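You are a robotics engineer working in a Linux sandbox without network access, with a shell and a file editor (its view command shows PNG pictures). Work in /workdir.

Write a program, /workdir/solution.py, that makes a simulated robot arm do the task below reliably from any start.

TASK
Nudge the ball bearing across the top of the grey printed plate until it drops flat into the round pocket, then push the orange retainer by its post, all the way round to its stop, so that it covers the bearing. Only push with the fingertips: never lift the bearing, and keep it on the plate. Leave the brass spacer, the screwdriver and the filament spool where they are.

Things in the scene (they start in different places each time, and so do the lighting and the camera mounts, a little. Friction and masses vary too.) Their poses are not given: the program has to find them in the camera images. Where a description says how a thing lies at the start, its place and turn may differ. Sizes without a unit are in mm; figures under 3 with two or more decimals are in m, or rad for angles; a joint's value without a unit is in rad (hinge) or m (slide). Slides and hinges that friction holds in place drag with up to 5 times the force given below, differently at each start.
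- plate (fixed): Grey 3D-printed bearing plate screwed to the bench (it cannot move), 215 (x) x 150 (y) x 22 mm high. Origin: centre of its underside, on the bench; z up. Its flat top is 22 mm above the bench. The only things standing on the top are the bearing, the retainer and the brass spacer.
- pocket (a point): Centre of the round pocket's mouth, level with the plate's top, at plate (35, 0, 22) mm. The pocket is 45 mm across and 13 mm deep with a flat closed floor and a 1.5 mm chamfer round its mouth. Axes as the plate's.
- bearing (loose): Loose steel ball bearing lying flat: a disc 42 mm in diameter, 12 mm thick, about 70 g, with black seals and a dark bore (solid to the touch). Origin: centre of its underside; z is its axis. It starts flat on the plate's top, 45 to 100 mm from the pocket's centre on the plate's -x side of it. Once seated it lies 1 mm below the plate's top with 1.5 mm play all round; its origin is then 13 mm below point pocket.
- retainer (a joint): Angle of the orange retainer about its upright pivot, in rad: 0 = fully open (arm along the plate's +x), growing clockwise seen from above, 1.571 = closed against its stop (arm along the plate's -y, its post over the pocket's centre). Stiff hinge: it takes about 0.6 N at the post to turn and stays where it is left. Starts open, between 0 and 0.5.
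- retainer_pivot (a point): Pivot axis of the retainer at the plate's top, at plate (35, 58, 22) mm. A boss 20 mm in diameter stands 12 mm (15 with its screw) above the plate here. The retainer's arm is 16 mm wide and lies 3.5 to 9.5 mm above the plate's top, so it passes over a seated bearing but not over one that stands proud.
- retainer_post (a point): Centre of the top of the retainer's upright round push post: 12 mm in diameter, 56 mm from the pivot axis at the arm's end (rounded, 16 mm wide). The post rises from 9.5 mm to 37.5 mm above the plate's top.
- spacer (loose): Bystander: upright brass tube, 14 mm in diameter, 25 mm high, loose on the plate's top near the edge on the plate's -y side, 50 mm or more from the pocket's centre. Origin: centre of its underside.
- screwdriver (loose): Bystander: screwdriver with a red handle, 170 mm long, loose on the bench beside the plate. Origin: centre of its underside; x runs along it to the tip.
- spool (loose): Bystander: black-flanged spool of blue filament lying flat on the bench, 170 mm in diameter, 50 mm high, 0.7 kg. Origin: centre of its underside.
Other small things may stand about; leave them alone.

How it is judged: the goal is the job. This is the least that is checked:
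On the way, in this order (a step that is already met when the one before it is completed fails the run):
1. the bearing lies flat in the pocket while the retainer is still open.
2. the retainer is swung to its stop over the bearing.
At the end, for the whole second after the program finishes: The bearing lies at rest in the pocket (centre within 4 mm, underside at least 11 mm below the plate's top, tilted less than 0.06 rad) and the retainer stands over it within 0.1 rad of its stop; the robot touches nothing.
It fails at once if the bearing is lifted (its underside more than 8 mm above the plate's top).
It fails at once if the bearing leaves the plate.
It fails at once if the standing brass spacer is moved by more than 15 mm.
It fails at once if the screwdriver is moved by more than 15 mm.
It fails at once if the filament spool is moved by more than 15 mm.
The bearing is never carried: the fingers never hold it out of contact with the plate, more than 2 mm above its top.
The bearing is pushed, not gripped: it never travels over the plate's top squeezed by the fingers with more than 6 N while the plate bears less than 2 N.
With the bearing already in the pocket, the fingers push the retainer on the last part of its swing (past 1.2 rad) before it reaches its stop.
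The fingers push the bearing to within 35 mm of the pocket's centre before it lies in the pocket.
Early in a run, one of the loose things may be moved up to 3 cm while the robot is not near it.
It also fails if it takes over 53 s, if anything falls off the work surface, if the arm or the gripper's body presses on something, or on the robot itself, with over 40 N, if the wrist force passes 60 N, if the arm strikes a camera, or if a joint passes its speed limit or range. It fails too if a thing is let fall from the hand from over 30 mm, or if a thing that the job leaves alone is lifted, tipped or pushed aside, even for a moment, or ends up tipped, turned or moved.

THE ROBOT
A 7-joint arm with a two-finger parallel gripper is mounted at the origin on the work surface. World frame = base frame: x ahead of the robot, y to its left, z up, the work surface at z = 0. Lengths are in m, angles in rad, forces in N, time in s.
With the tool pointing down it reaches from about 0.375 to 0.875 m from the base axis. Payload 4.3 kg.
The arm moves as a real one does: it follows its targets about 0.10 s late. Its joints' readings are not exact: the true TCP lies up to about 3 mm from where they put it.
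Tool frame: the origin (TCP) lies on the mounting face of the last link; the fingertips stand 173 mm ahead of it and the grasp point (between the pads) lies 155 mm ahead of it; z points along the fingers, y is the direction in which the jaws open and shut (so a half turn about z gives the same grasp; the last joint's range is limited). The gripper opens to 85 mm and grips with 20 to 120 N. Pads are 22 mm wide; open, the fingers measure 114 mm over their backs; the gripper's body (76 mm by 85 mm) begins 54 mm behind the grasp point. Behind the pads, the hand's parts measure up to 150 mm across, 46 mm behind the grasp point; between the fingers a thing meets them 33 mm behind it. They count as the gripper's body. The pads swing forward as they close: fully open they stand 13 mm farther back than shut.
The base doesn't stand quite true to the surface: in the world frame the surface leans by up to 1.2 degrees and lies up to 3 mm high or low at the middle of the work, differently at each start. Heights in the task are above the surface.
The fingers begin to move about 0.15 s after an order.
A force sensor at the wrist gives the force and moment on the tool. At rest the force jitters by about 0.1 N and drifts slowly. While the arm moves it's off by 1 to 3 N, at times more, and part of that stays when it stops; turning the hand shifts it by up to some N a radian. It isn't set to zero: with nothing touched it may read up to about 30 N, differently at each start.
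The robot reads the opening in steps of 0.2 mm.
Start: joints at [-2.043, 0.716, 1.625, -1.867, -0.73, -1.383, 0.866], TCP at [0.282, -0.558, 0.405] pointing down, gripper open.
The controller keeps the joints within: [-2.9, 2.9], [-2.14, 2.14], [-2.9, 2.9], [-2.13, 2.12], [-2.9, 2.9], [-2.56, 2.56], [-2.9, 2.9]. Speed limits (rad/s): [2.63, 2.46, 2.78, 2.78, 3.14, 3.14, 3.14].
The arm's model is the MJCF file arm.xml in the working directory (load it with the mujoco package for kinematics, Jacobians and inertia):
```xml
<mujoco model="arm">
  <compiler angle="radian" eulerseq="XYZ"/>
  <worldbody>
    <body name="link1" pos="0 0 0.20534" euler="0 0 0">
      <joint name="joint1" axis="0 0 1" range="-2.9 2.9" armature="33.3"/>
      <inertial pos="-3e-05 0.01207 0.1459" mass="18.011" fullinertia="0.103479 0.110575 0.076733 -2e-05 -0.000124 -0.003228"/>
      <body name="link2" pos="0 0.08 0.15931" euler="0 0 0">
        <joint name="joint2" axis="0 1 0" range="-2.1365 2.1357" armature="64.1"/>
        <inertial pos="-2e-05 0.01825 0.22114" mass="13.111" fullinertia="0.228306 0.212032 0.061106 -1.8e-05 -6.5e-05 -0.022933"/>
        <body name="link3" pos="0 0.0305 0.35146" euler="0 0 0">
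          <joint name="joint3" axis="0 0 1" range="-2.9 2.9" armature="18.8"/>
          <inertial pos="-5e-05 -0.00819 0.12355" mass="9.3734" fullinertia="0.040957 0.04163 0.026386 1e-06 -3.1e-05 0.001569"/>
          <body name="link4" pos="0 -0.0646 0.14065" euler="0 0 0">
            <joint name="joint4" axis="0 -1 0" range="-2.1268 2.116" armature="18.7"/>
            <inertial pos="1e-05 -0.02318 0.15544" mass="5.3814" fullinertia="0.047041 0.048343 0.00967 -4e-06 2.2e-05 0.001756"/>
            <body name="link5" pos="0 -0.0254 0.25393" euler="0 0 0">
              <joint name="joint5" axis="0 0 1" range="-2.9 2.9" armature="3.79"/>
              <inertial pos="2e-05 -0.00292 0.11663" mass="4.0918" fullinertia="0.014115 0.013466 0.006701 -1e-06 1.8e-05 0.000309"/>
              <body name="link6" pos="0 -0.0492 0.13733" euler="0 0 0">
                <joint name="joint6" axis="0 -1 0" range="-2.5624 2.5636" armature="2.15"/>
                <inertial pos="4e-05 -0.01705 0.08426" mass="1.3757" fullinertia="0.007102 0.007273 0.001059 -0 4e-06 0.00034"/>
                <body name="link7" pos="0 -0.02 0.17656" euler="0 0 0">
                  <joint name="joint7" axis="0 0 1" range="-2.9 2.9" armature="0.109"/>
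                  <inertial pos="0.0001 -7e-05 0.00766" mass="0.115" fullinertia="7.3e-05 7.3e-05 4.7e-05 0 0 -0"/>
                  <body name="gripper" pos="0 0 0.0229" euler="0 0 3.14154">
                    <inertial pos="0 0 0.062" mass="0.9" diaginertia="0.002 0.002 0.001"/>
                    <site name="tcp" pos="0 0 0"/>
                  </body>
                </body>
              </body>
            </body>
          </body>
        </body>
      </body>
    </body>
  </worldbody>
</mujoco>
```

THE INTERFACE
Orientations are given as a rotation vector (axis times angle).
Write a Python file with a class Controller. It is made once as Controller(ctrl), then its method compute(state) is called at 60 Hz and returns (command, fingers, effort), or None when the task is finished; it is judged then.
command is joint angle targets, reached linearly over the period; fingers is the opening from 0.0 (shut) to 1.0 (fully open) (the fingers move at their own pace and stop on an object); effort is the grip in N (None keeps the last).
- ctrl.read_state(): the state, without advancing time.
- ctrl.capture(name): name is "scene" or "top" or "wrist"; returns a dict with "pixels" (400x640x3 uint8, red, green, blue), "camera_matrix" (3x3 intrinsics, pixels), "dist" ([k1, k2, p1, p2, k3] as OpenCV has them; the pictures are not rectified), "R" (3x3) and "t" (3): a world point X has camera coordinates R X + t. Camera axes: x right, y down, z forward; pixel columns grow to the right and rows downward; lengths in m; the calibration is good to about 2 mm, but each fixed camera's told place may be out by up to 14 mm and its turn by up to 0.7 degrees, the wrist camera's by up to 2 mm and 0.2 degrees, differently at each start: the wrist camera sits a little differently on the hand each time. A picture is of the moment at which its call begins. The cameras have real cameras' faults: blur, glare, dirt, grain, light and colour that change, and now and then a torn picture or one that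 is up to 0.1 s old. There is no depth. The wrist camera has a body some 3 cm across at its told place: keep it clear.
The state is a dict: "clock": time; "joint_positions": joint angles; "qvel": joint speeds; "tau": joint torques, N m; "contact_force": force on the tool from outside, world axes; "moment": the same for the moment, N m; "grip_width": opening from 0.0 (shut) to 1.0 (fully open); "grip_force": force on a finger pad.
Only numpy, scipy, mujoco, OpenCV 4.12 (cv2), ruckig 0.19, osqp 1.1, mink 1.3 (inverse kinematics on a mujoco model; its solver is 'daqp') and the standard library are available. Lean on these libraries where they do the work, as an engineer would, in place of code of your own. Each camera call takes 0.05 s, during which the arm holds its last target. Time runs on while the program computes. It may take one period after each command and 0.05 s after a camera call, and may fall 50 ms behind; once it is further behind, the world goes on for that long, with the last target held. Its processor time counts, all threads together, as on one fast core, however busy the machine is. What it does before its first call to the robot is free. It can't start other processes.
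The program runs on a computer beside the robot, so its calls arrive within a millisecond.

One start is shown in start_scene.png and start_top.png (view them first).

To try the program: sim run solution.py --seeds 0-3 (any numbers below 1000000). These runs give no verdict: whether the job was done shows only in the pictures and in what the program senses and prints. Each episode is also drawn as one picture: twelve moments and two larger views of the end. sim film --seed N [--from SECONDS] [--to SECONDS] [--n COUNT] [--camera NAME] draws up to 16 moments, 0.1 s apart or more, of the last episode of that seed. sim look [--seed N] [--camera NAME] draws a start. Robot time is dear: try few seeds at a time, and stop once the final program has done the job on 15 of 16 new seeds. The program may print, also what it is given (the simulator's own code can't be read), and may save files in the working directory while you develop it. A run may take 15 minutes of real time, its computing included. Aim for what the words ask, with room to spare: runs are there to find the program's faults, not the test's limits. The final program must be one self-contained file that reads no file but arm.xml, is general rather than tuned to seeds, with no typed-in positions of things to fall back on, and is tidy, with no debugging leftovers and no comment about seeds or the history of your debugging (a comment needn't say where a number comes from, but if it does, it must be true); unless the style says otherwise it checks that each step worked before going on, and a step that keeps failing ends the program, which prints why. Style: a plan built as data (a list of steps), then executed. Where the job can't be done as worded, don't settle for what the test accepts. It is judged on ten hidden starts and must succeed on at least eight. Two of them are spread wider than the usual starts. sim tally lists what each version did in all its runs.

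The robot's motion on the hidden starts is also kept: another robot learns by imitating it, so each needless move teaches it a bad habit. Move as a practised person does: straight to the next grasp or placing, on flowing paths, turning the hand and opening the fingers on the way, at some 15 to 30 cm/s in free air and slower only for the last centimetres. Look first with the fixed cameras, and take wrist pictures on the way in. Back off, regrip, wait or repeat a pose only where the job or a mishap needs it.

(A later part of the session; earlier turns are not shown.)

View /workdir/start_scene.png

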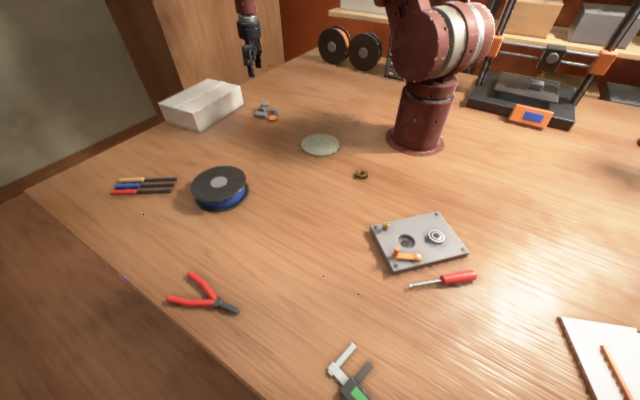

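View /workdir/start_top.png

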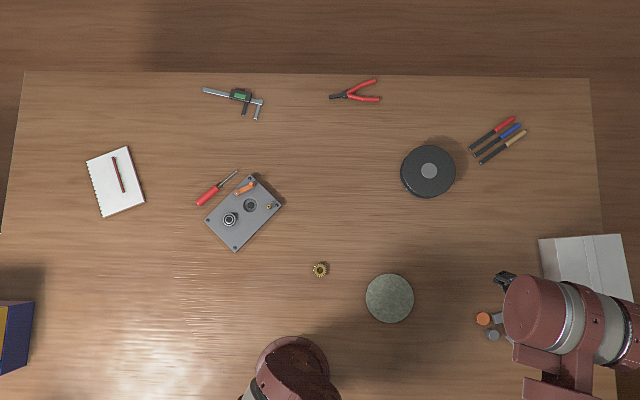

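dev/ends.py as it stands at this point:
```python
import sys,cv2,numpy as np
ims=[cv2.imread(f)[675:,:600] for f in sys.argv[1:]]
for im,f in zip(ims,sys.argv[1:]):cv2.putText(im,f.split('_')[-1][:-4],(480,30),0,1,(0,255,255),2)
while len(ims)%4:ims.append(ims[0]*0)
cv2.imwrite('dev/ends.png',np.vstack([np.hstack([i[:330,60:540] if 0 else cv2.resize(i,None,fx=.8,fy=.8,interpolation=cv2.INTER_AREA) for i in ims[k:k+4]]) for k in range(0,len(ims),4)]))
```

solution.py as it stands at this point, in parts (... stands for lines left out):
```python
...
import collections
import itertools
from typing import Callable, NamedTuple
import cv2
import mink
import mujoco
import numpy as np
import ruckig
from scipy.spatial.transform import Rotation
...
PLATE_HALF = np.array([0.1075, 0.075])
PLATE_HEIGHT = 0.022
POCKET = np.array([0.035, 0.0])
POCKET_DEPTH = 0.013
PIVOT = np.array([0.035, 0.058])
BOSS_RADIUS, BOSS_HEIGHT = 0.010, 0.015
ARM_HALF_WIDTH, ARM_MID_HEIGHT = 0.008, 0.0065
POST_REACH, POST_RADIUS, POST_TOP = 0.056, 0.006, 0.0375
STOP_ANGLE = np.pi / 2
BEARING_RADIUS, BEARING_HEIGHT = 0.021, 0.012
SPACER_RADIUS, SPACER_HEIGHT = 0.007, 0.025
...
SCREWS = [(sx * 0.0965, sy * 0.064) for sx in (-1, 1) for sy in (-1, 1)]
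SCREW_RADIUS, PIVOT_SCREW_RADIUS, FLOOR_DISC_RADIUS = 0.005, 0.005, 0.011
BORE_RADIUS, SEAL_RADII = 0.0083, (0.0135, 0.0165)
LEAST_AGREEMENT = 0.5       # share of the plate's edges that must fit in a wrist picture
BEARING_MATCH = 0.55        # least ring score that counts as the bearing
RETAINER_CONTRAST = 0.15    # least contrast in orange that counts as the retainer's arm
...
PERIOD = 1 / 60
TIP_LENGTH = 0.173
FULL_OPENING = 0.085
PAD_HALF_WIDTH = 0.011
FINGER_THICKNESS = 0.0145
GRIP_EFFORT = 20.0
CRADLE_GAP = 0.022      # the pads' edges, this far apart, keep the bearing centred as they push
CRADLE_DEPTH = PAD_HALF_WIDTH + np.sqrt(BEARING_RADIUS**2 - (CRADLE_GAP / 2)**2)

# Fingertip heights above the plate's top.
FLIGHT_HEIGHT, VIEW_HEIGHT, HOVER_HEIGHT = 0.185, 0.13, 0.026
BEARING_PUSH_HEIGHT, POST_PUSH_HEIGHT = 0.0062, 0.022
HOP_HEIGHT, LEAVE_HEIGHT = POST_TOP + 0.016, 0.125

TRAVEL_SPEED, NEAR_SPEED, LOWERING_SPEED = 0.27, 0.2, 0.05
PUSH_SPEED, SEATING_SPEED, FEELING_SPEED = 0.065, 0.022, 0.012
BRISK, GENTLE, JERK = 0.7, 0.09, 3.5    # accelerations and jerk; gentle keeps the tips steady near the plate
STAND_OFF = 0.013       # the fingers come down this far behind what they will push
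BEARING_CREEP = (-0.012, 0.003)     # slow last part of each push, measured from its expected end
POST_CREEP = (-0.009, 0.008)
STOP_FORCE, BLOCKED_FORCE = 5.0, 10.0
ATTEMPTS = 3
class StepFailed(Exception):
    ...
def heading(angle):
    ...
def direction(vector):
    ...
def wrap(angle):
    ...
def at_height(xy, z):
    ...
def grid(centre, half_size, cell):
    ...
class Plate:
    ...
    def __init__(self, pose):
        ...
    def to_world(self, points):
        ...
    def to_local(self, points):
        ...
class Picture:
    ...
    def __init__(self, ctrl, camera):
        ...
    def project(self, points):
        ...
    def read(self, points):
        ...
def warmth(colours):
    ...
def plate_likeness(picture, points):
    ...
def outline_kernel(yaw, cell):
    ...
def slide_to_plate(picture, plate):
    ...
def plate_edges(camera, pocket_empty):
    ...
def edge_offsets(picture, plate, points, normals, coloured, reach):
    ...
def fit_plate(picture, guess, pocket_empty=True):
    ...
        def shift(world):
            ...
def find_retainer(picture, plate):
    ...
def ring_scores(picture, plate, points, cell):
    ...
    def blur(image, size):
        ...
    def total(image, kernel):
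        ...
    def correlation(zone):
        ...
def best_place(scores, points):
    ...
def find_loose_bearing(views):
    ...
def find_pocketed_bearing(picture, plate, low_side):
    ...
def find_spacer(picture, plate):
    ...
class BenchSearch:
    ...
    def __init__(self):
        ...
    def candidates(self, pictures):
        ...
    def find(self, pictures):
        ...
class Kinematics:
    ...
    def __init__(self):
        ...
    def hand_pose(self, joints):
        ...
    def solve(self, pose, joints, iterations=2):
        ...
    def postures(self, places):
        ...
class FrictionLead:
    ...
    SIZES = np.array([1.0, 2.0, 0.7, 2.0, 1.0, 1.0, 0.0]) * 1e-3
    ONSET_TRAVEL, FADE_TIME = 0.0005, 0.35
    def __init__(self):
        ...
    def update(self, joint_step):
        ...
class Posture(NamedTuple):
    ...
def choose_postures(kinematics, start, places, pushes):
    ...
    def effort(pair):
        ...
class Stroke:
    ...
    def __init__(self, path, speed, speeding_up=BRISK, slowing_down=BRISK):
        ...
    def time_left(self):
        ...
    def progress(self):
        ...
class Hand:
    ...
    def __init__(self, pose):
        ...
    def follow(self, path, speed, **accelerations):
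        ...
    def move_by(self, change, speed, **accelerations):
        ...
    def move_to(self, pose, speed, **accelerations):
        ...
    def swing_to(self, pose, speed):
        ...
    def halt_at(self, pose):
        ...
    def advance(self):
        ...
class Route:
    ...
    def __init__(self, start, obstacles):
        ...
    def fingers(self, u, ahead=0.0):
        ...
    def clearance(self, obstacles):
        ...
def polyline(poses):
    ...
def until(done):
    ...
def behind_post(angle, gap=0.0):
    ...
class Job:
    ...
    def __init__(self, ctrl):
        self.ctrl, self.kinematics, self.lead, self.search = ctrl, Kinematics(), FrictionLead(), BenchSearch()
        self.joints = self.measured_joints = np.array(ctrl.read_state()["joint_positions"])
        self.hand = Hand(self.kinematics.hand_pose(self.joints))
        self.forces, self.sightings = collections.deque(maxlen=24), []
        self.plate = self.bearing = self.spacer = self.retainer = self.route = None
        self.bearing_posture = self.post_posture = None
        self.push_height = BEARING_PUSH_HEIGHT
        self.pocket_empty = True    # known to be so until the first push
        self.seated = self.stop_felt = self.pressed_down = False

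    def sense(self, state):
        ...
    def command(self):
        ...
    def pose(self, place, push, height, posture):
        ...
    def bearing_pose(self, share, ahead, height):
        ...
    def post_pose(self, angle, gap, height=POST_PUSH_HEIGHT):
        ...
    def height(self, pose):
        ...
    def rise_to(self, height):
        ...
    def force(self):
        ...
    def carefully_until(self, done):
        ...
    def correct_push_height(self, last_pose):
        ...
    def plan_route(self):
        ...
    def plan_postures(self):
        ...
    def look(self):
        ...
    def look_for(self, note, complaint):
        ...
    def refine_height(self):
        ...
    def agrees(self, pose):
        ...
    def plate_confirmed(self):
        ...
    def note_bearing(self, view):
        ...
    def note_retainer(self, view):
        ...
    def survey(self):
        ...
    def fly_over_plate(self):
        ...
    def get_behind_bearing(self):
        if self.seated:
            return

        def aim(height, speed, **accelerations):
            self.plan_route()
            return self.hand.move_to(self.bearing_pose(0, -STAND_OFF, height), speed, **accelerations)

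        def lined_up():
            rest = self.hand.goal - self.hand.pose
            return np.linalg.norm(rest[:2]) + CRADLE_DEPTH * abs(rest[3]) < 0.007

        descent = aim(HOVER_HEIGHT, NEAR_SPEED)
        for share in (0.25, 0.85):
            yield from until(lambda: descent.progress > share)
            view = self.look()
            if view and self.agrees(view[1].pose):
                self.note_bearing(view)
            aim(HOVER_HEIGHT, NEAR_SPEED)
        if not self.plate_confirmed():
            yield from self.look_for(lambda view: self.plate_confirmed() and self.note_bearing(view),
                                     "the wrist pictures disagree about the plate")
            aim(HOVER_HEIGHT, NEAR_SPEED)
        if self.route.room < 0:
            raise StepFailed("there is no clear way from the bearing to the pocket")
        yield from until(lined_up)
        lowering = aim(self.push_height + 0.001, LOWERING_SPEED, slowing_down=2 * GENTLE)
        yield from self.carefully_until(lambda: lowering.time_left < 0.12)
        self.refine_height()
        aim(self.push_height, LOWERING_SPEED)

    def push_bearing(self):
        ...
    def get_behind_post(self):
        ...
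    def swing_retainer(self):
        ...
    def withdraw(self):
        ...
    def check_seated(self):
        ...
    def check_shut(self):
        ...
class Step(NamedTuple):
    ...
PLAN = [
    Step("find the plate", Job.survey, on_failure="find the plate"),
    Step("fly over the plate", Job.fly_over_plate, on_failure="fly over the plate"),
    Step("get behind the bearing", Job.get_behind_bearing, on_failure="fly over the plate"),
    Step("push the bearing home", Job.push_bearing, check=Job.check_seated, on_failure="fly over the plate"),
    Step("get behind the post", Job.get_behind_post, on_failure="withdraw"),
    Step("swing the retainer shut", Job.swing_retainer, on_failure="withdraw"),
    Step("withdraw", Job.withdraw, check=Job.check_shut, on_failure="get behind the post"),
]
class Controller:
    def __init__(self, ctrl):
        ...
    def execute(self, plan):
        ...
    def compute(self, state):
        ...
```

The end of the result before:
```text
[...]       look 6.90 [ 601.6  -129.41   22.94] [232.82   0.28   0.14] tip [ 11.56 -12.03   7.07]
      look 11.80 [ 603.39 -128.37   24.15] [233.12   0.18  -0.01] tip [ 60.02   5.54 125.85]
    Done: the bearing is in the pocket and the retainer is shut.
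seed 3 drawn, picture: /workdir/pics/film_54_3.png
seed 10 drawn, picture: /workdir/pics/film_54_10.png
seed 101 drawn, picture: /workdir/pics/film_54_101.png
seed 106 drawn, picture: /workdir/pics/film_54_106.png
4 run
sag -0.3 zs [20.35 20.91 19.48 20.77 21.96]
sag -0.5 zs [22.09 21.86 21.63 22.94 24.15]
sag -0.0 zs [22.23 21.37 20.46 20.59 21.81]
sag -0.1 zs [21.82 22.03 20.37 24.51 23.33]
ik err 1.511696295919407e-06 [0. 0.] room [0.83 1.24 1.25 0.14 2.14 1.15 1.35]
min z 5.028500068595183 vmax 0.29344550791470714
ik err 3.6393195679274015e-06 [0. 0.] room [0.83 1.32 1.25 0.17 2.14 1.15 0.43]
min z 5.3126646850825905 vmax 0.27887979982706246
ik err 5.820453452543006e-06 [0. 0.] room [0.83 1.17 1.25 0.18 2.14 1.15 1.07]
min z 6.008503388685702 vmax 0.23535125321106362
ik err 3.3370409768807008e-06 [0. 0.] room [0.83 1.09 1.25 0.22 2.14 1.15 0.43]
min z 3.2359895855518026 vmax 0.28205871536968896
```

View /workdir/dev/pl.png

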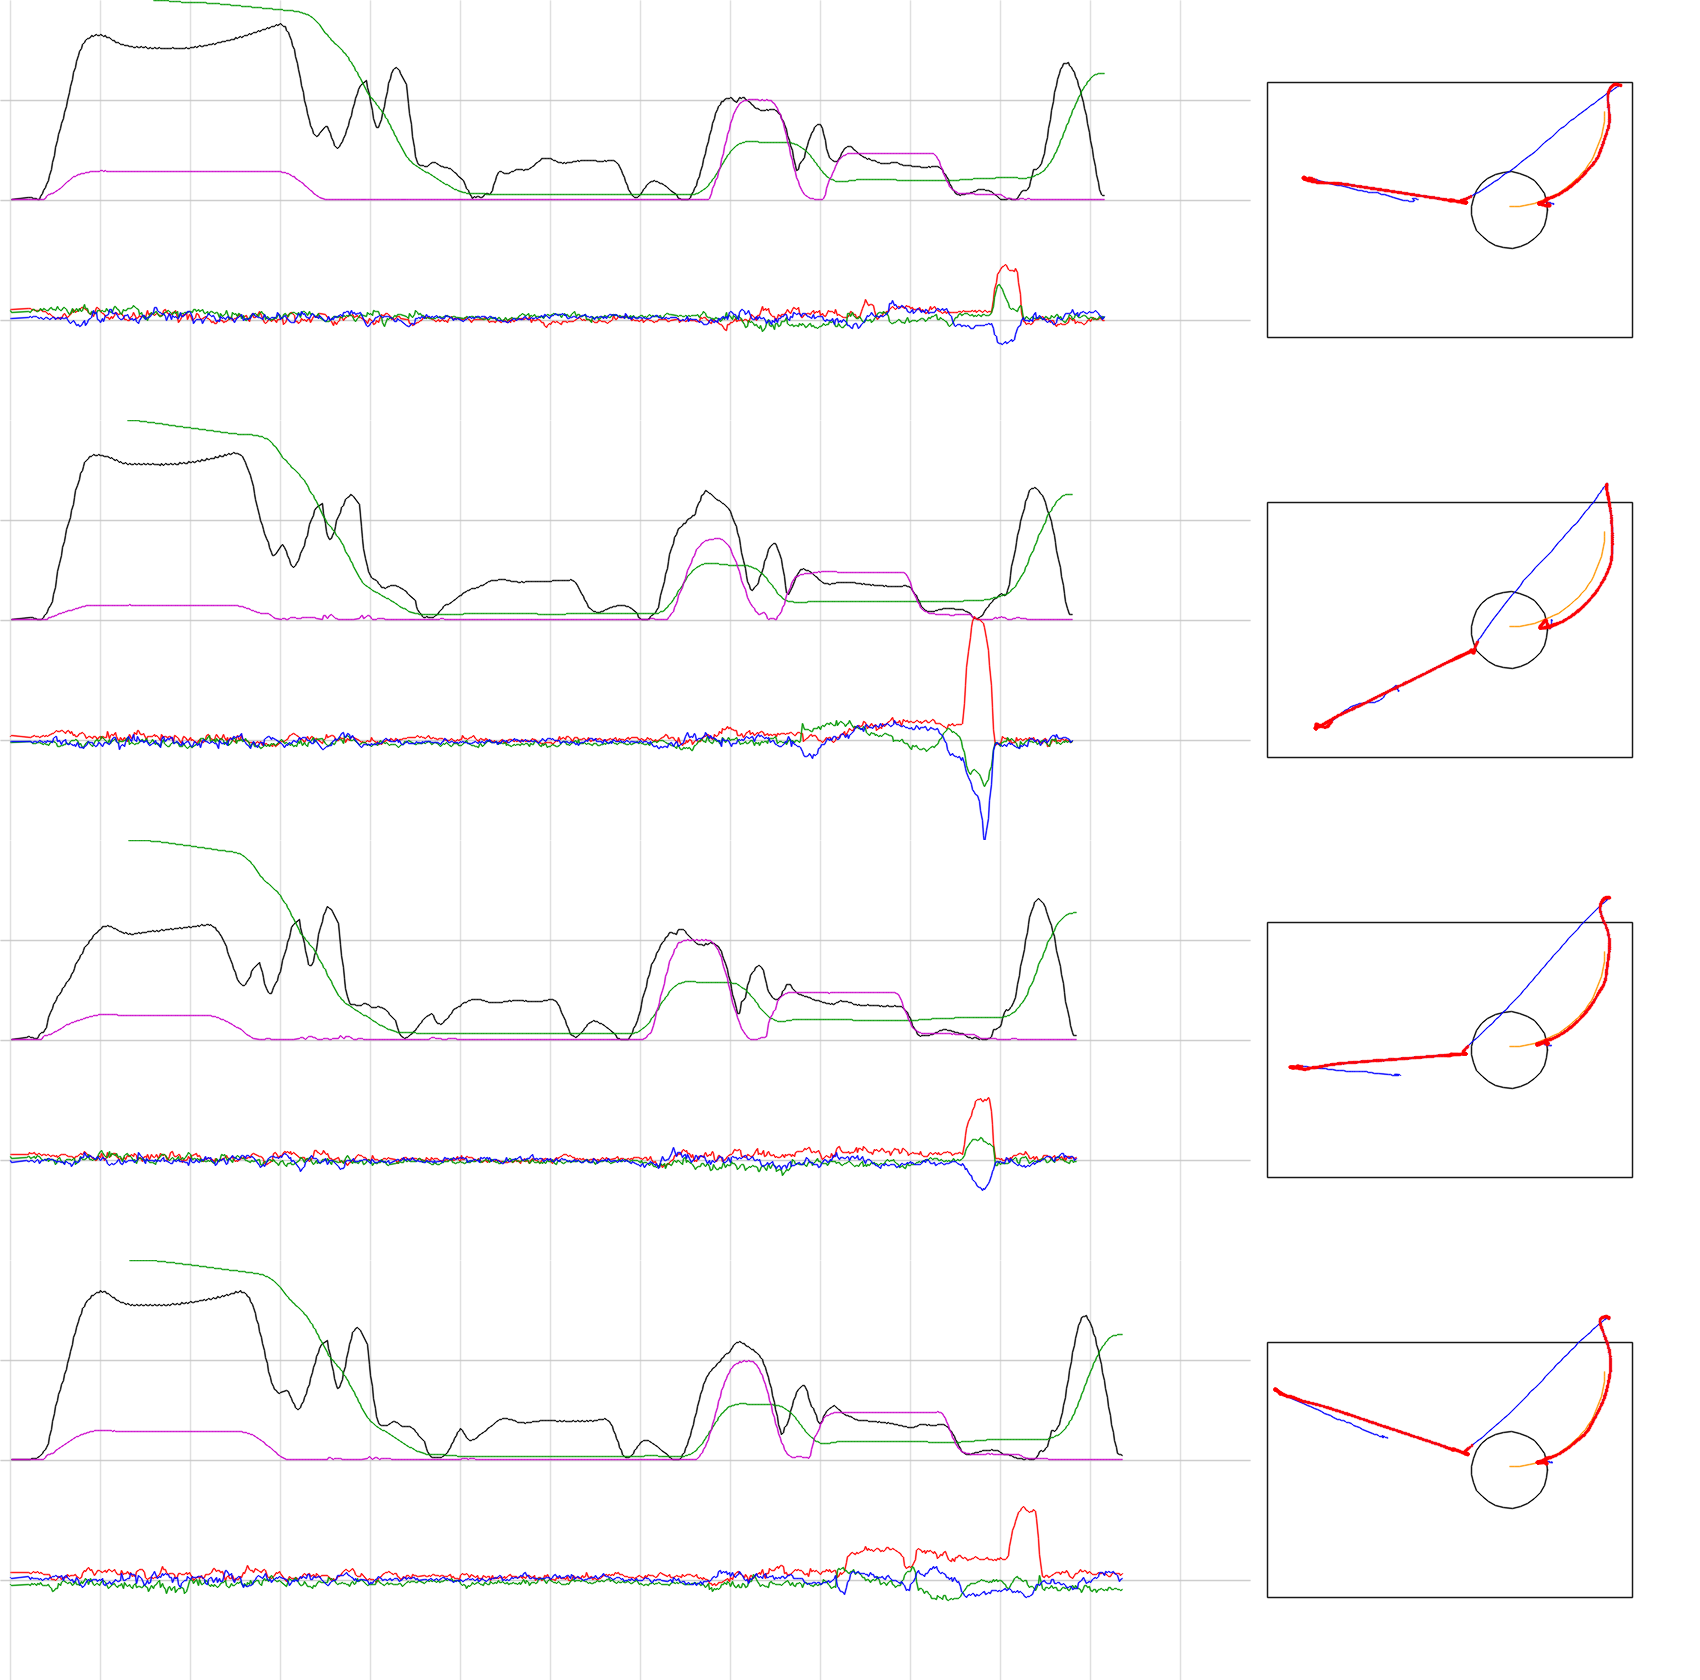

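```bash
cd /workdir; sed -i 's/lowering.time_left < 0.12/lowering.time_left < 0.2/' solution.py; cat solution.py dev/tail.py | sed 's/self.push_height = BEARING_PUSH_HEIGHT/self.push_height = 0.0098/' > dev/rec4.py; sim run dev/rec4.py --seeds 101,106 | cut -c1-150 | grep -v "^    [0-9]\|look"; cat solution.py dev/tail.py | sed 's/self.push_height = BEARING_PUSH_HEIGHT/self.push_height = 0.0014/' > dev/rec5.py; sim run dev/rec5.py --seeds 10 | cut -c1-150 | grep -v "^    [0-9]\|look"
```

```text
seed 101: ran (13.49 s, 0.07 s of it while the program computed)
  peaks (forces smoothed over 0.04 s; joint_speed as a share of its limit): {'wrist_N': 9.73, 'joint_speed': 0.57}
  printed:
      CLOSE z 20.35 -> 20.17 (raw 20.09) push height 9.8
    Done: the bearing is in the pocket and the retainer is shut.
seed 106: ran (13.15 s, 0.05 s of it while the program computed)
  peaks (forces smoothed over 0.04 s; joint_speed as a share of its limit): {'wrist_N': 11.31, 'joint_speed': 0.55}
  printed:
      CLOSE z 21.37 -> 20.51 (raw 20.14) push height 9.8
    Done: the bearing is in the pocket and the retainer is shut.
seed 101 drawn, picture: /workdir/pics/film_56_101.png
seed 106 drawn, picture: /workdir/pics/film_56_106.png
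2 run
seed 10: ran (16.25 s, 0.1 s of it while the program computed)
  peaks (forces smoothed over 0.04 s; joint_speed as a share of its limit): {'wrist_N': 34.97, 'joint_speed': 0.63}
  printed:
      CLOSE z 21.86 -> 22.39 (raw 22.62) push height 1.4
    Step 'push the bearing home' failed: the fingers met an unexpected resistance.
      CLOSE z 22.13 -> 22.44 (raw 22.57) push height 4.4
    Done: the bearing is in the pocket and the retainer is shut.
seed 10 drawn, picture: /workdir/pics/film_57_10.png
1 run
```

```bash
cd /workdir; sed -i 's/POST_PUSH_HEIGHT = 0.0062, 0.022/POST_PUSH_HEIGHT = 0.0065, 0.022/' solution.py; cat solution.py dev/tail.py | sed 's/self.push_height = BEARING_PUSH_HEIGHT/self.push_height = 0.012/' > dev/rec4.py; sim run dev/rec4.py --seeds 101 | cut -c1-150 | grep -v "^    [0-9]\|look"; awk 'length>120' solution.py; sed -n '/^class Job/,/^class Step(/p' solution.py
```

```text
seed 101: ran (19.04 s, 0.07 s of it while the program computed)
  peaks (forces smoothed over 0.04 s; joint_speed as a share of its limit): {'wrist_N': 15.54, 'joint_speed': 0.57}
  printed:
      CLOSE z 20.35 -> 19.84 (raw 19.63) push height 12.0
    Step 'push the bearing home' failed: the bearing is not seen lying flat in the pocket.
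      CLOSE z 20.69 -> 20.29 (raw 20.11) push height 9.0
    Done: the bearing is in the pocket and the retainer is shut.
seed 101 drawn, picture: /workdir/pics/film_58_101.png
1 run
class Job:
    """What is known of the scene, and the actions and checks that the plan is made of.

    An action is a generator that yields once a control period. It may return while its last
    stroke is still running out, so that the next action's first stroke blends with it.
    """

    def __init__(self, ctrl):
        self.ctrl, self.kinematics, self.lead, self.search = ctrl, Kinematics(), FrictionLead(), BenchSearch()
        self.joints = self.measured_joints = np.array(ctrl.read_state()["joint_positions"])
        self.hand = Hand(self.kinematics.hand_pose(self.joints))
        self.forces, self.sightings = collections.deque(maxlen=24), []
        self.plate = self.bearing = self.spacer = self.retainer = self.route = None
        self.bearing_posture = self.post_posture = None
        self.push_height = BEARING_PUSH_HEIGHT
        self.pocket_empty = True    # known to be so until the first push
        self.seated = self.stop_felt = self.pressed_down = False

    def sense(self, state):
        self.measured_joints = np.array(state["joint_positions"])
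        self.forces.append(np.array(state["contact_force"]))

    def command(self):
        self.hand.advance()
        previous, self.joints = self.joints, self.kinematics.solve(self.hand.pose, self.joints)
        return self.joints + self.lead.update(self.joints - previous), self.hand.gap / FULL_OPENING, GRIP_EFFORT

    # Moving and feeling

    def pose(self, place, push, height, posture):
        """Hand pose over a place on the plate, for pushing in a direction given in its frame."""
        return np.r_[self.plate.to_world(at_height(place, height)),
                     self.plate.yaw + push + np.pi * posture.half_turns, posture.swivel]

    def bearing_pose(self, share, ahead, height):
        return self.pose(*self.route.fingers(share, ahead), height, self.bearing_posture)

    def post_pose(self, angle, gap, height=POST_PUSH_HEIGHT):
        return self.pose(*behind_post(angle, gap), height, self.post_posture)

    def height(self, pose):
        return self.plate.to_local(pose[:3])[2]

    def rise_to(self, height):
        self.hand.move_by([0, 0, max(height - self.height(self.hand.goal), 0), 0, 0], NEAR_SPEED)

    def force(self):
        return np.mean(list(self.forces)[-2:], 0)

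    def carefully_until(self, done):
        """Wait as until() does, but flinch away from any jump in the force on the hand."""
        while not done():
            jump = self.forces[-1] - np.mean(list(self.forces)[:8], 0)
            if np.linalg.norm(jump) > BLOCKED_FORCE:
                away = jump / np.linalg.norm(jump)
                clear = self.kinematics.hand_pose(self.measured_joints)[:3] + 0.003 * away
                self.hand.halt_at(np.r_[clear, self.hand.pose[3:]])
                self.pressed_down = away[2] > 0.5
                raise StepFailed("the fingers met an unexpected resistance")
            yield

    def correct_push_height(self, last_pose):
        """After a failed push that ended at a pose: go lower if the fingers rode over the bearing,
        and higher if they touched the plate."""
        place, push = self.plate.to_local(last_pose[:3])[:2], last_pose[3] - self.plate.yaw
        ahead, aside = heading(push + np.array([0, np.pi / 2])) @ (self.bearing - place)
        if ahead < CRADLE_DEPTH - 0.004 and abs(aside) < CRADLE_GAP / 2:
            self.push_height -= 0.003
        elif self.pressed_down:
            self.push_height += 0.003
        self.pressed_down = False

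    def plan_route(self):
        obstacles = [(PIVOT + share * POST_REACH * heading(-self.retainer), BOSS_RADIUS) for share in (0, 0.5, 1)]
        if self.spacer is not None:
            obstacles.append((self.spacer, SPACER_RADIUS))
        self.route = Route(self.bearing, obstacles)

    def plan_postures(self):
        stations = [self.route.fingers(0, -STAND_OFF), self.route.fingers(1),
                    behind_post(self.retainer, STAND_OFF), behind_post(STOP_ANGLE)]
        places, pushes = map(np.array, zip(*stations))
        self.bearing_posture, self.post_posture = choose_postures(
            self.kinematics, self.hand.goal, self.plate.to_world(at_height(places, 0)), self.plate.yaw + pushes)

    # Looking through the wrist camera

    def look(self):
        """Take a picture and refine the plate's pose by it. Returns the view, or None."""
        picture = Picture(self.ctrl, "wrist")
        guess = self.plate if self.sightings else slide_to_plate(picture, self.plate)
        plate, agreement = fit_plate(picture, guess, self.pocket_empty)
        if agreement < LEAST_AGREEMENT:
            return None
        self.sightings = self.sightings[-2:] + [plate.pose]
        self.plate = Plate(np.median(self.sightings, 0))    # outvotes a stale or torn picture
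        return picture, plate

    def look_for(self, note, complaint):
        """Take pictures until note() is satisfied by one, and return that view."""
        for _ in range(4):
            view = self.look()
            if view and note(view):
                return view
            for _ in range(8):
                yield
        raise StepFailed(complaint)

    def refine_height(self):
        """Trust a picture taken close up and nearly at rest for most of the plate's height."""
        plate, agreement = fit_plate(Picture(self.ctrl, "wrist"), self.plate, self.pocket_empty)
        if agreement > LEAST_AGREEMENT:
            rise = self.height(self.hand.pose) - plate.to_local(self.hand.pose[:3])[2]
            self.plate = Plate(self.plate.pose + np.eye(6)[2] * 0.7 * np.clip(rise, -0.003, 0.003))

    def agrees(self, pose):
        return np.linalg.norm(pose[:3] - self.plate.pose[:3]) < 0.002

    def plate_confirmed(self):
        return sum(map(self.agrees, self.sightings)) >= 2

    def note_bearing(self, view):
        """Update where the bearing lies; says whether it was seen."""
        loose, place = find_loose_bearing([view])
        flat = tipped = 0
        push = self.route.fingers(1)[1]
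        if not self.pocket_empty:
            flat, tipped = find_pocketed_bearing(*view, push)
        if max(loose, flat, tipped) < BEARING_MATCH:
            return False
        self.seated = flat > max(loose, tipped - 0.03)
        if not self.seated:
            self.bearing = place if loose > tipped else POCKET - 0.008 * heading(push)
        return True

    def note_retainer(self, view):
        """Update the retainer's angle; says whether it was seen."""
        angle, contrast = find_retainer(*view)
        if contrast > RETAINER_CONTRAST:
            self.retainer = angle
        return contrast > RETAINER_CONTRAST

    # Actions

    def survey(self):
        yield
        views = self.search.find([Picture(self.ctrl, camera) for camera in ("top", "scene")])
        if not views:
            raise StepFailed("the fixed cameras do not show the plate")
        self.plate = Plate(np.mean([plate.pose for _, plate in views], 0))
        self.retainer = find_retainer(*views[0])[0]
        self.bearing = find_loose_bearing(views)[1]

    def fly_over_plate(self):
        self.hand.gap, self.sightings, start = CRADLE_GAP, [], self.hand.pose
        self.plan_route()
        self.plan_postures()
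        self.rise_to(VIEW_HEIGHT)
        yield from until(lambda: self.height(self.hand.pose) > HOP_HEIGHT)
        over = 0.8 * self.bearing + 0.2 * POCKET, self.route.fingers(0)[1]
        flight = self.hand.swing_to(self.pose(*over, FLIGHT_HEIGHT, self.bearing_posture), TRAVEL_SPEED)
        yield from until(lambda: flight.time_left < 0.45)
        self.hand.move_to(self.pose(*over, VIEW_HEIGHT, self.bearing_posture), NEAR_SPEED / 2)
        yield from until(lambda: flight.time_left < 0.03)
        view = yield from self.look_for(self.note_bearing, "the wrist camera does not show the bearing")
        self.note_retainer(view)
        self.spacer = find_spacer(*view)
        if self.height(start) < BEARING_HEIGHT + 0.002:
            self.correct_push_height(start)
        self.plan_route()
        if abs(wrap(self.route.fingers(0)[1] - over[1])) > 0.2:     # the bearing has moved since the survey
            self.plan_postures()

    def get_behind_bearing(self):
        if self.seated:
            return

        def aim(height, speed, **accelerations):
            self.plan_route()
            return self.hand.move_to(self.bearing_pose(0, -STAND_OFF, height), speed, **accelerations)

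        def lined_up():
            rest = self.hand.goal - self.hand.pose
            return np.linalg.norm(rest[:2]) + CRADLE_DEPTH * abs(rest[3]) < 0.007

        descent = aim(HOVER_HEIGHT, NEAR_SPEED)
        for share in (0.25, 0.85):
            yield from until(lambda: descent.progress > share)
            view = self.look()
            if view and self.agrees(view[1].pose):
                self.note_bearing(view)
            aim(HOVER_HEIGHT, NEAR_SPEED)
        if not self.plate_confirmed():
            yield from self.look_for(lambda view: self.plate_confirmed() and self.note_bearing(view),
                                     "the wrist pictures disagree about the plate")
            aim(HOVER_HEIGHT, NEAR_SPEED)
        if self.route.room < 0:
            raise StepFailed("there is no clear way from the bearing to the pocket")
        yield from until(lined_up)
        lowering = aim(self.push_height + 0.001, LOWERING_SPEED, slowing_down=2 * GENTLE)
        yield from self.carefully_until(lambda: lowering.time_left < 0.2)
        self.refine_height()
        aim(self.push_height, LOWERING_SPEED)

    def push_bearing(self):
        if self.seated:
            return
        self.pocket_empty = False
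        shares = np.linspace(0, 1, 41)
        aheads = np.interp(shares, [0, 1], [-STAND_OFF, BEARING_CREEP[0]])
        poses = [self.bearing_pose(share, ahead, self.push_height) for share, ahead in zip(shares, aheads)]
        push = self.hand.follow(polyline(poses), PUSH_SPEED, speeding_up=GENTLE)
        yield from self.carefully_until(lambda: push.time_left < 0.3)
        self.hand.move_to(self.bearing_pose(1, BEARING_CREEP[1], self.push_height), SEATING_SPEED)
        yield from self.carefully_until(lambda: not self.hand.strokes)

    def get_behind_post(self):
        self.hand.gap, self.stop_felt = 0.0, False
        self.rise_to(HOP_HEIGHT)
        yield from until(lambda: self.height(self.hand.pose) > BEARING_HEIGHT)
        hop = self.hand.move_to(self.post_pose(self.retainer, STAND_OFF, HOP_HEIGHT), NEAR_SPEED)
        yield from until(lambda: hop.time_left < 0.3)
        lowering = self.hand.move_to(self.post_pose(self.retainer, STAND_OFF), NEAR_SPEED)
        yield from self.carefully_until(lambda: lowering.time_left < 0.25)

    def swing_retainer(self):
        shares = np.linspace(0, 1, 41)
        to_go = STOP_ANGLE + POST_CREEP[0] / POST_REACH - self.retainer
        angles = self.retainer + shares * max(to_go, 0)
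        gaps = np.maximum(STAND_OFF * (1 - shares)**3, -to_go * POST_REACH)
        swing = self.hand.follow(polyline(list(map(self.post_pose, angles, gaps))), PUSH_SPEED)
        yield from self.carefully_until(lambda: swing.time_left < 0.3)
        self.hand.move_to(self.post_pose(STOP_ANGLE, -POST_CREEP[1]), FEELING_SPEED)
        dragging, backward = np.mean(self.forces, 0), self.plate.axes[:, 0]
        while self.hand.strokes and not self.stop_felt:
            yield
            self.stop_felt = (self.force() - dragging) @ backward > STOP_FORCE
        self.hand.halt_at(self.hand.pose)

    def withdraw(self):
        forward = heading(self.hand.pose[3] - np.pi * self.post_posture.half_turns)
        release = self.hand.move_by(np.r_[-0.008 * forward, 0, 0, 0], NEAR_SPEED)
        yield from until(lambda: release.progress > 0.3)
        self.rise_to(LEAVE_HEIGHT)
        yield from until(lambda: not self.hand.strokes)

    # Checks

    def check_seated(self):
        view = yield from self.look_for(lambda view: self.note_bearing(view) and self.seated,
                                        "the bearing is not seen lying flat in the pocket")
        self.note_retainer(view)

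    def check_shut(self):
        yield from self.look_for(lambda view: self.note_retainer(view) and self.retainer > STOP_ANGLE - 0.09,
                                 "the retainer is not seen at its stop")
        if not self.stop_felt:
            raise StepFailed("the retainer's stop was not felt")


class Step(NamedTuple):
```

```bash
cd /workdir; md5sum solution.py; sim run solution.py --seeds 200-207 | tee dev/a.txt | cut -c1-160 | grep -v "drawn\|printed"; python3 dev/ends.py $(grep -o 'pics/film[^ ]*' dev/a.txt)
```

View /workdir/dev/ends.png

```text
7f111304b2d688cb388b83dd406c99d4  solution.py
seed 200: ran (14.02 s, 0.09 s of it while the program computed)
  peaks (forces smoothed over 0.04 s; joint_speed as a share of its limit): {'wrist_N': 22.23, 'joint_speed': 0.73}
    Done: the bearing is in the pocket and the retainer is shut.
seed 201: ran (13.06 s, 0.06 s of it while the program computed)
  peaks (forces smoothed over 0.04 s; joint_speed as a share of its limit): {'wrist_N': 11.5, 'joint_speed': 0.54}
    Done: the bearing is in the pocket and the retainer is shut.
seed 202: ran (12.8 s, 0.05 s of it while the program computed)
  peaks (forces smoothed over 0.04 s; joint_speed as a share of its limit): {'wrist_N': 22.74, 'joint_speed': 0.43}
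    Done: the bearing is in the pocket and the retainer is shut.
seed 203: ran (12.77 s, 0.07 s of it while the program computed)
  peaks (forces smoothed over 0.04 s; joint_speed as a share of its limit): {'wrist_N': 15.42, 'joint_speed': 0.71}
    Done: the bearing is in the pocket and the retainer is shut.
seed 204: ran (14.2 s, 0.05 s of it while the program computed)
  peaks (forces smoothed over 0.04 s; joint_speed as a share of its limit): {'wrist_N': 26.64, 'joint_speed': 0.7}
    Done: the bearing is in the pocket and the retainer is shut.
seed 205: ran (13.62 s, 0.08 s of it while the program computed)
  peaks (forces smoothed over 0.04 s; joint_speed as a share of its limit): {'wrist_N': 18.13, 'joint_speed': 0.71}
    Done: the bearing is in the pocket and the retainer is shut.
seed 206: ran (13.03 s, 0.07 s of it while the program computed)
  peaks (forces smoothed over 0.04 s; joint_speed as a share of its limit): {'wrist_N': 10.9, 'joint_speed': 0.68}
    Done: the bearing is in the pocket and the retainer is shut.
seed 207: ran (13.37 s, 0.06 s of it while the program computed)
  peaks (forces smoothed over 0.04 s; joint_speed as a share of its limit): {'wrist_N': 11.09, 'joint_speed': 0.73}
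    Done: the bearing is in the pocket and the retainer is shut.
8 run
```

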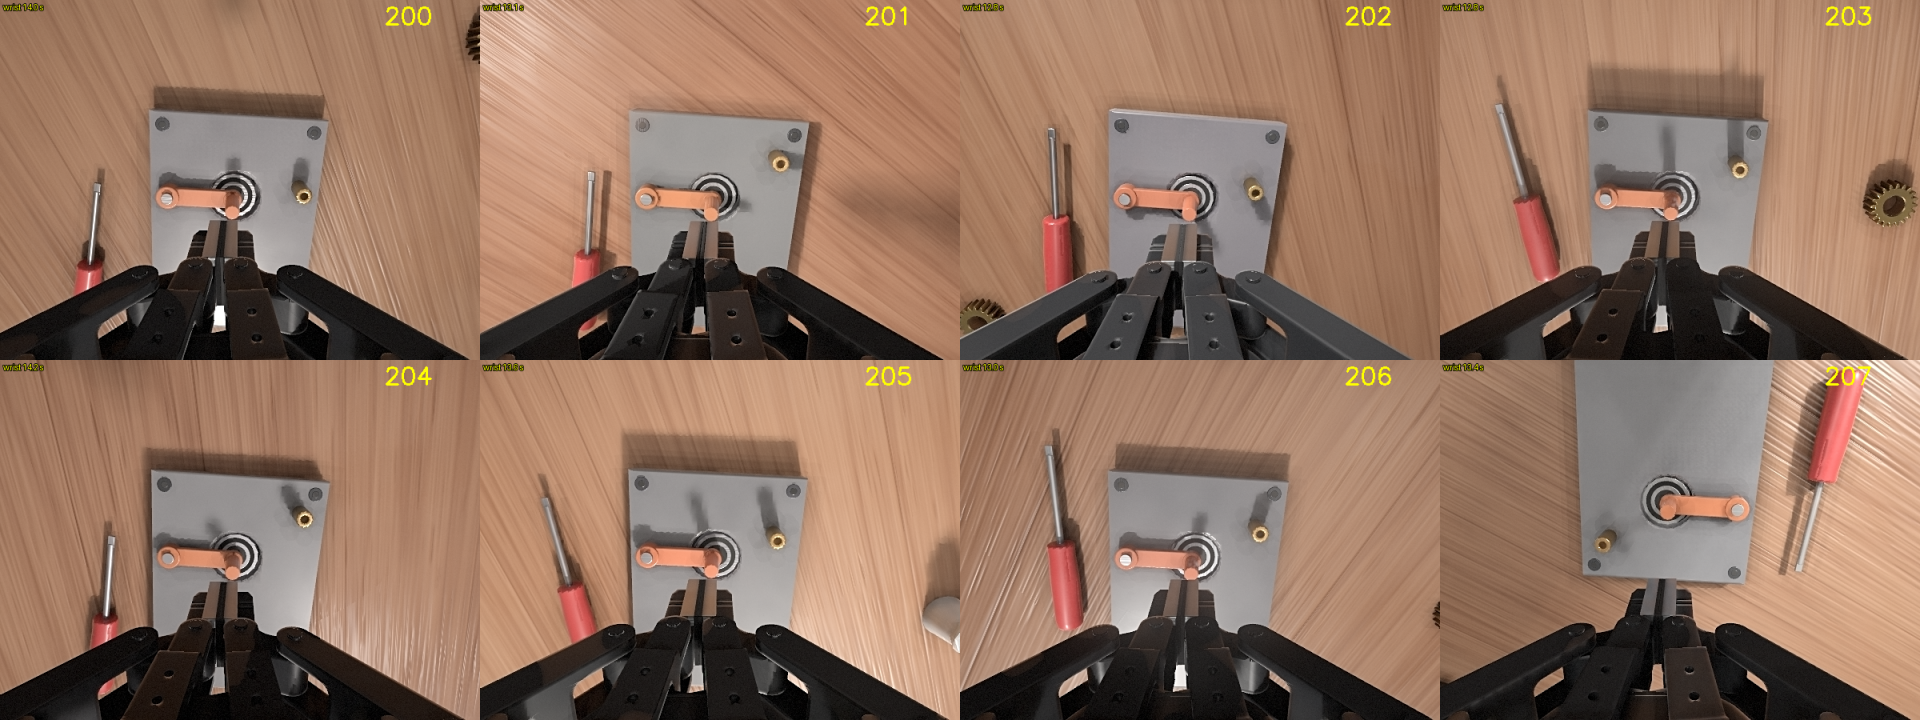

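```bash
cd /workdir; sim run solution.py --seeds 208-215 | tee dev/b.txt | cut -c1-160 | grep -v "drawn\|printed"; python3 dev/ends.py $(grep -o 'pics/film[^ ]*' dev/b.txt); cp $(grep -o '/workdir/pics/film[^ ]*' dev/b.txt | tail -1) dev/last.png
```

View /workdir/dev/ends.png

View /workdir/dev/last.png

```text
seed 208: ran (13.45 s, 0.13 s of it while the program computed)
  peaks (forces smoothed over 0.04 s; joint_speed as a share of its limit): {'wrist_N': 12.0, 'joint_speed': 0.52}
    Done: the bearing is in the pocket and the retainer is shut.
seed 209: ran (14.16 s, 0.07 s of it while the program computed)
  peaks (forces smoothed over 0.04 s; joint_speed as a share of its limit): {'wrist_N': 11.8, 'joint_speed': 0.76}
    Done: the bearing is in the pocket and the retainer is shut.
seed 210: ran (13.44 s, 0.07 s of it while the program computed)
  peaks (forces smoothed over 0.04 s; joint_speed as a share of its limit): {'wrist_N': 12.37, 'joint_speed': 0.42}
    Done: the bearing is in the pocket and the retainer is shut.
seed 211: ran (13.15 s, 0.12 s of it while the program computed)
  peaks (forces smoothed over 0.04 s; joint_speed as a share of its limit): {'wrist_N': 15.76, 'joint_speed': 0.54}
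    Done: the bearing is in the pocket and the retainer is shut.
seed 212: ran (12.71 s, 0.14 s of it while the program computed)
  peaks (forces smoothed over 0.04 s; joint_speed as a share of its limit): {'wrist_N': 13.88, 'joint_speed': 0.65}
    Done: the bearing is in the pocket and the retainer is shut.
seed 213: ran (13.87 s, 0.11 s of it while the program computed)
  peaks (forces smoothed over 0.04 s; joint_speed as a share of its limit): {'wrist_N': 12.96, 'joint_speed': 0.64}
    Done: the bearing is in the pocket and the retainer is shut.
seed 214: ran (13.3 s, 0.08 s of it while the program computed)
  peaks (forces smoothed over 0.04 s; joint_speed as a share of its limit): {'wrist_N': 14.41, 'joint_speed': 0.62}
    Done: the bearing is in the pocket and the retainer is shut.
seed 215: ran (13.55 s, 0.08 s of it while the program computed)
  peaks (forces smoothed over 0.04 s; joint_speed as a share of its limit): {'wrist_N': 14.74, 'joint_speed': 0.54}
    Done: the bearing is in the pocket and the retainer is shut.
8 run
```

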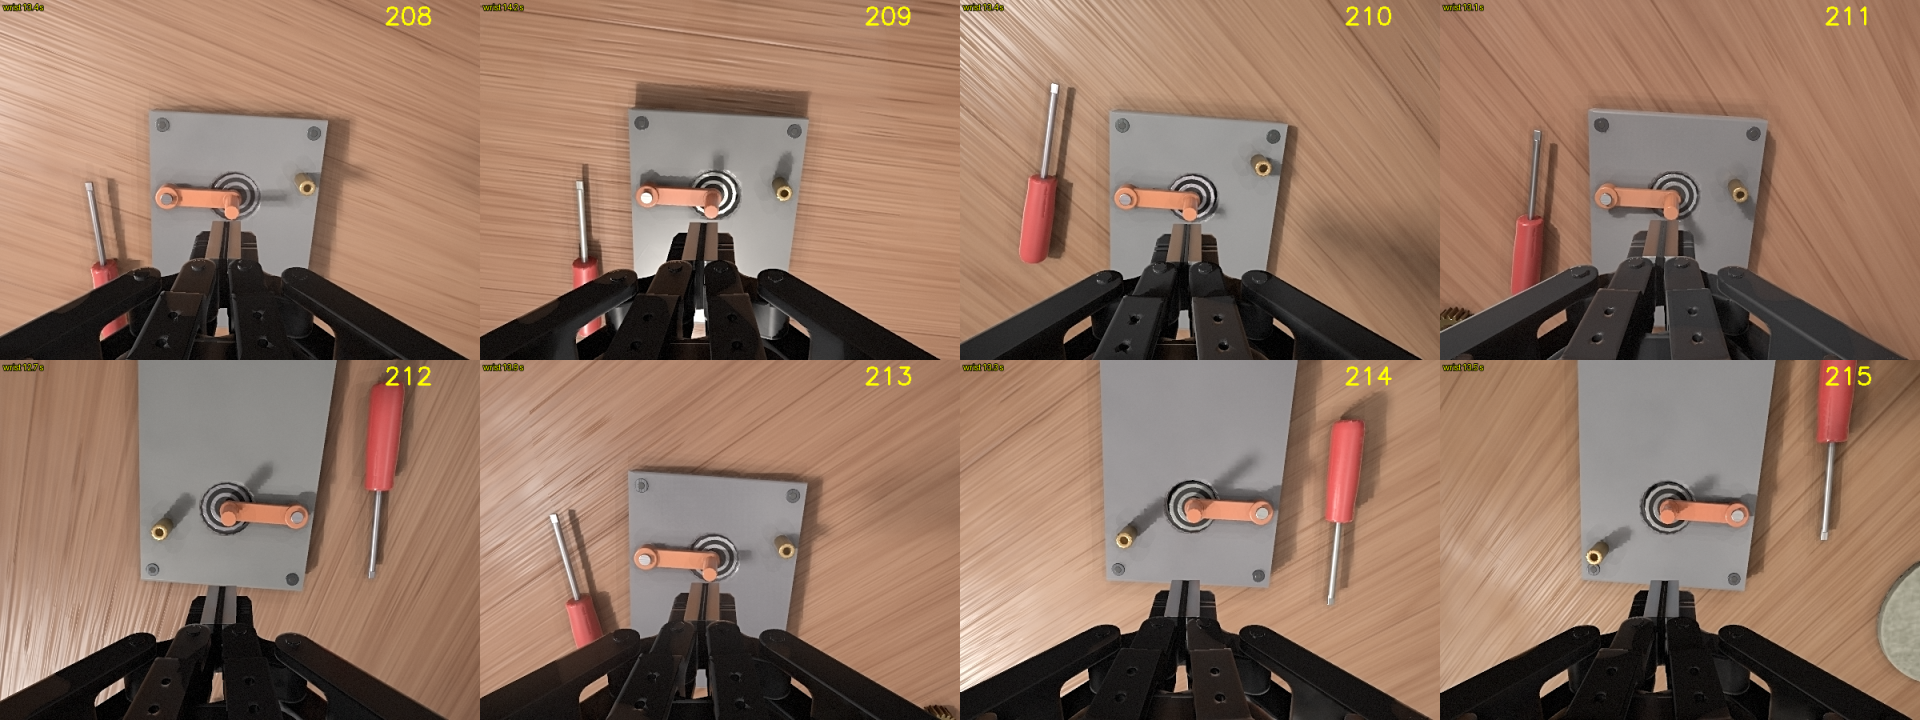

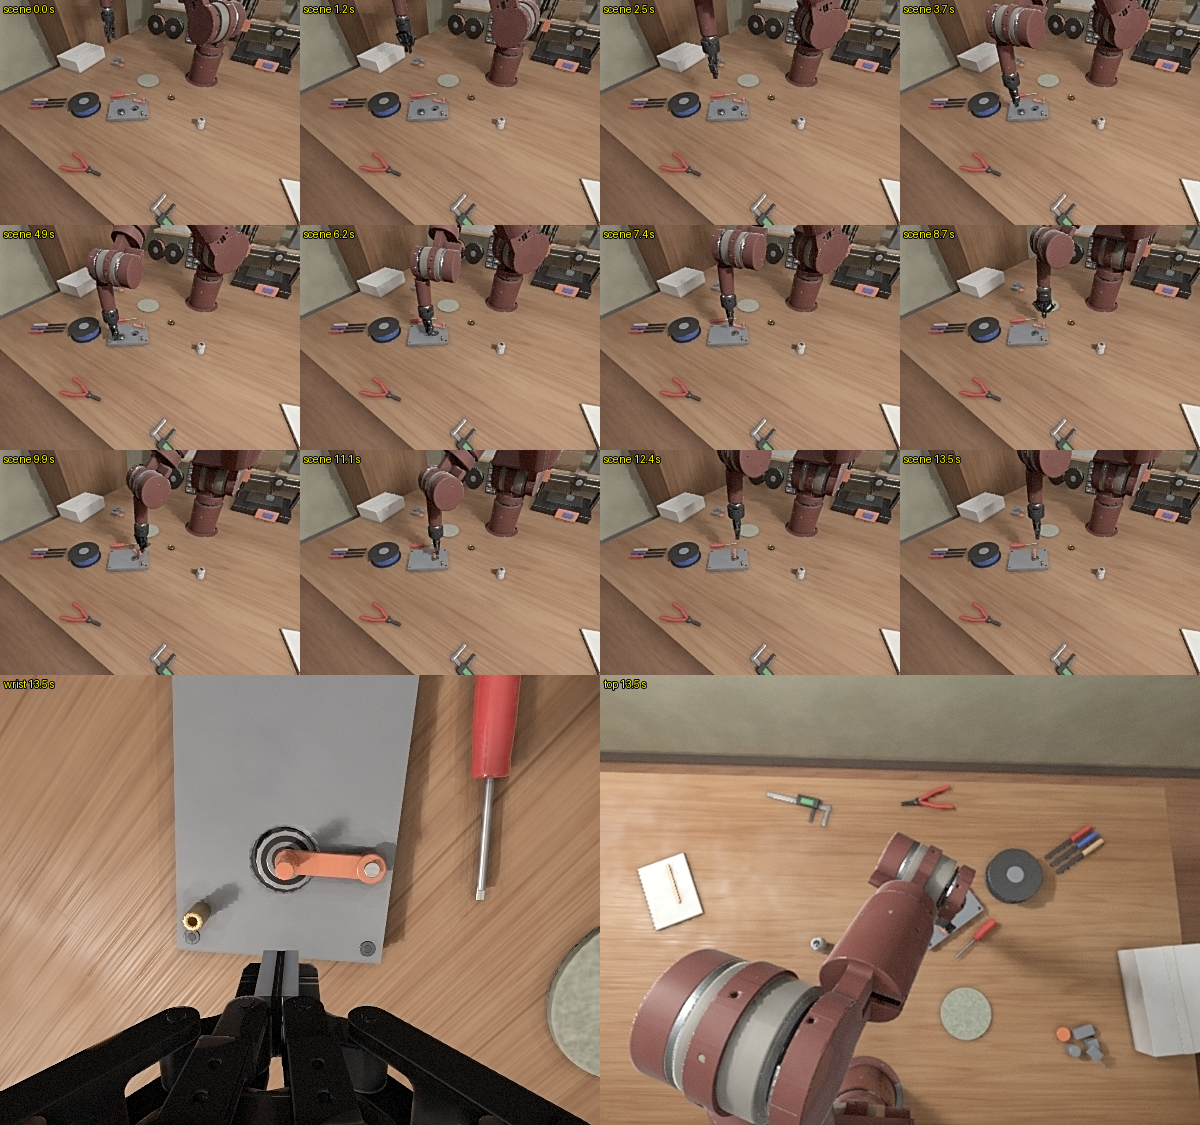

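```bash
cd /workdir; md5sum solution.py; sim tally solution.py | cut -c1-200 | tail -30; grep -n -i "seed\|debug\|pickle\|open(" solution.py; wc -l solution.py
```

```text
7f111304b2d688cb388b83dd406c99d4  solution.py
versions 1-4: 20 runs
version 5, dev/rec1.py: 6 runs, on seeds 3,6-10; peak wrist force 60 N, highest fall 3 mm, largest shift of a thing to be left alone 0 mm
version 6, dev/rec.py: 6 runs, on seeds 10-15; peak wrist force 27 N, highest fall 3 mm, largest shift of a thing to be left alone 0 mm
version 7, dev/rec2.py: 2 runs, on seeds 2,4; peak wrist force 18 N, highest fall 2 mm, largest shift of a thing to be left alone 0 mm
version 8, solution.py: 8 runs, on seeds 100-107; peak wrist force 60 N, highest fall 4 mm, largest shift of a thing to be left alone 0 mm
version 9, dev/rec.py: 2 runs, on seeds 101,106; peak wrist force 25 N, highest fall 0 mm, largest shift of a thing to be left alone 0 mm
version 10, dev/rec3.py: 3 runs, on seeds 4,13,101; peak wrist force 1 N, highest fall 0 mm, largest shift of a thing to be left alone 0 mm
version 11, dev/rec3.py: 3 runs, on seeds 11,13,101; peak wrist force 1 N, highest fall 0 mm, largest shift of a thing to be left alone 0 mm
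version 12, dev/rec.py: 4 runs, on seeds 3,10,101,106; peak wrist force 25 N, highest fall 3 mm, largest shift of a thing to be left alone 0 mm
version 13, dev/rec4.py: 2 runs, on seeds 101,106; peak wrist force 11 N, highest fall 2 mm, largest shift of a thing to be left alone 0 mm
version 14, dev/rec5.py: 1 runs, on seeds 10; peak wrist force 35 N, highest fall 2 mm, largest shift of a thing to be left alone 0 mm
version 15, dev/rec4.py: 1 runs, on seeds 101; peak wrist force 16 N, highest fall 2 mm, largest shift of a thing to be left alone 0 mm
version 16, solution.py as it stands: 16 runs, on seeds 200-215; peak wrist force 27 N, highest fall 4 mm, largest shift of a thing to be left alone 0 mm
900 solution.py
```

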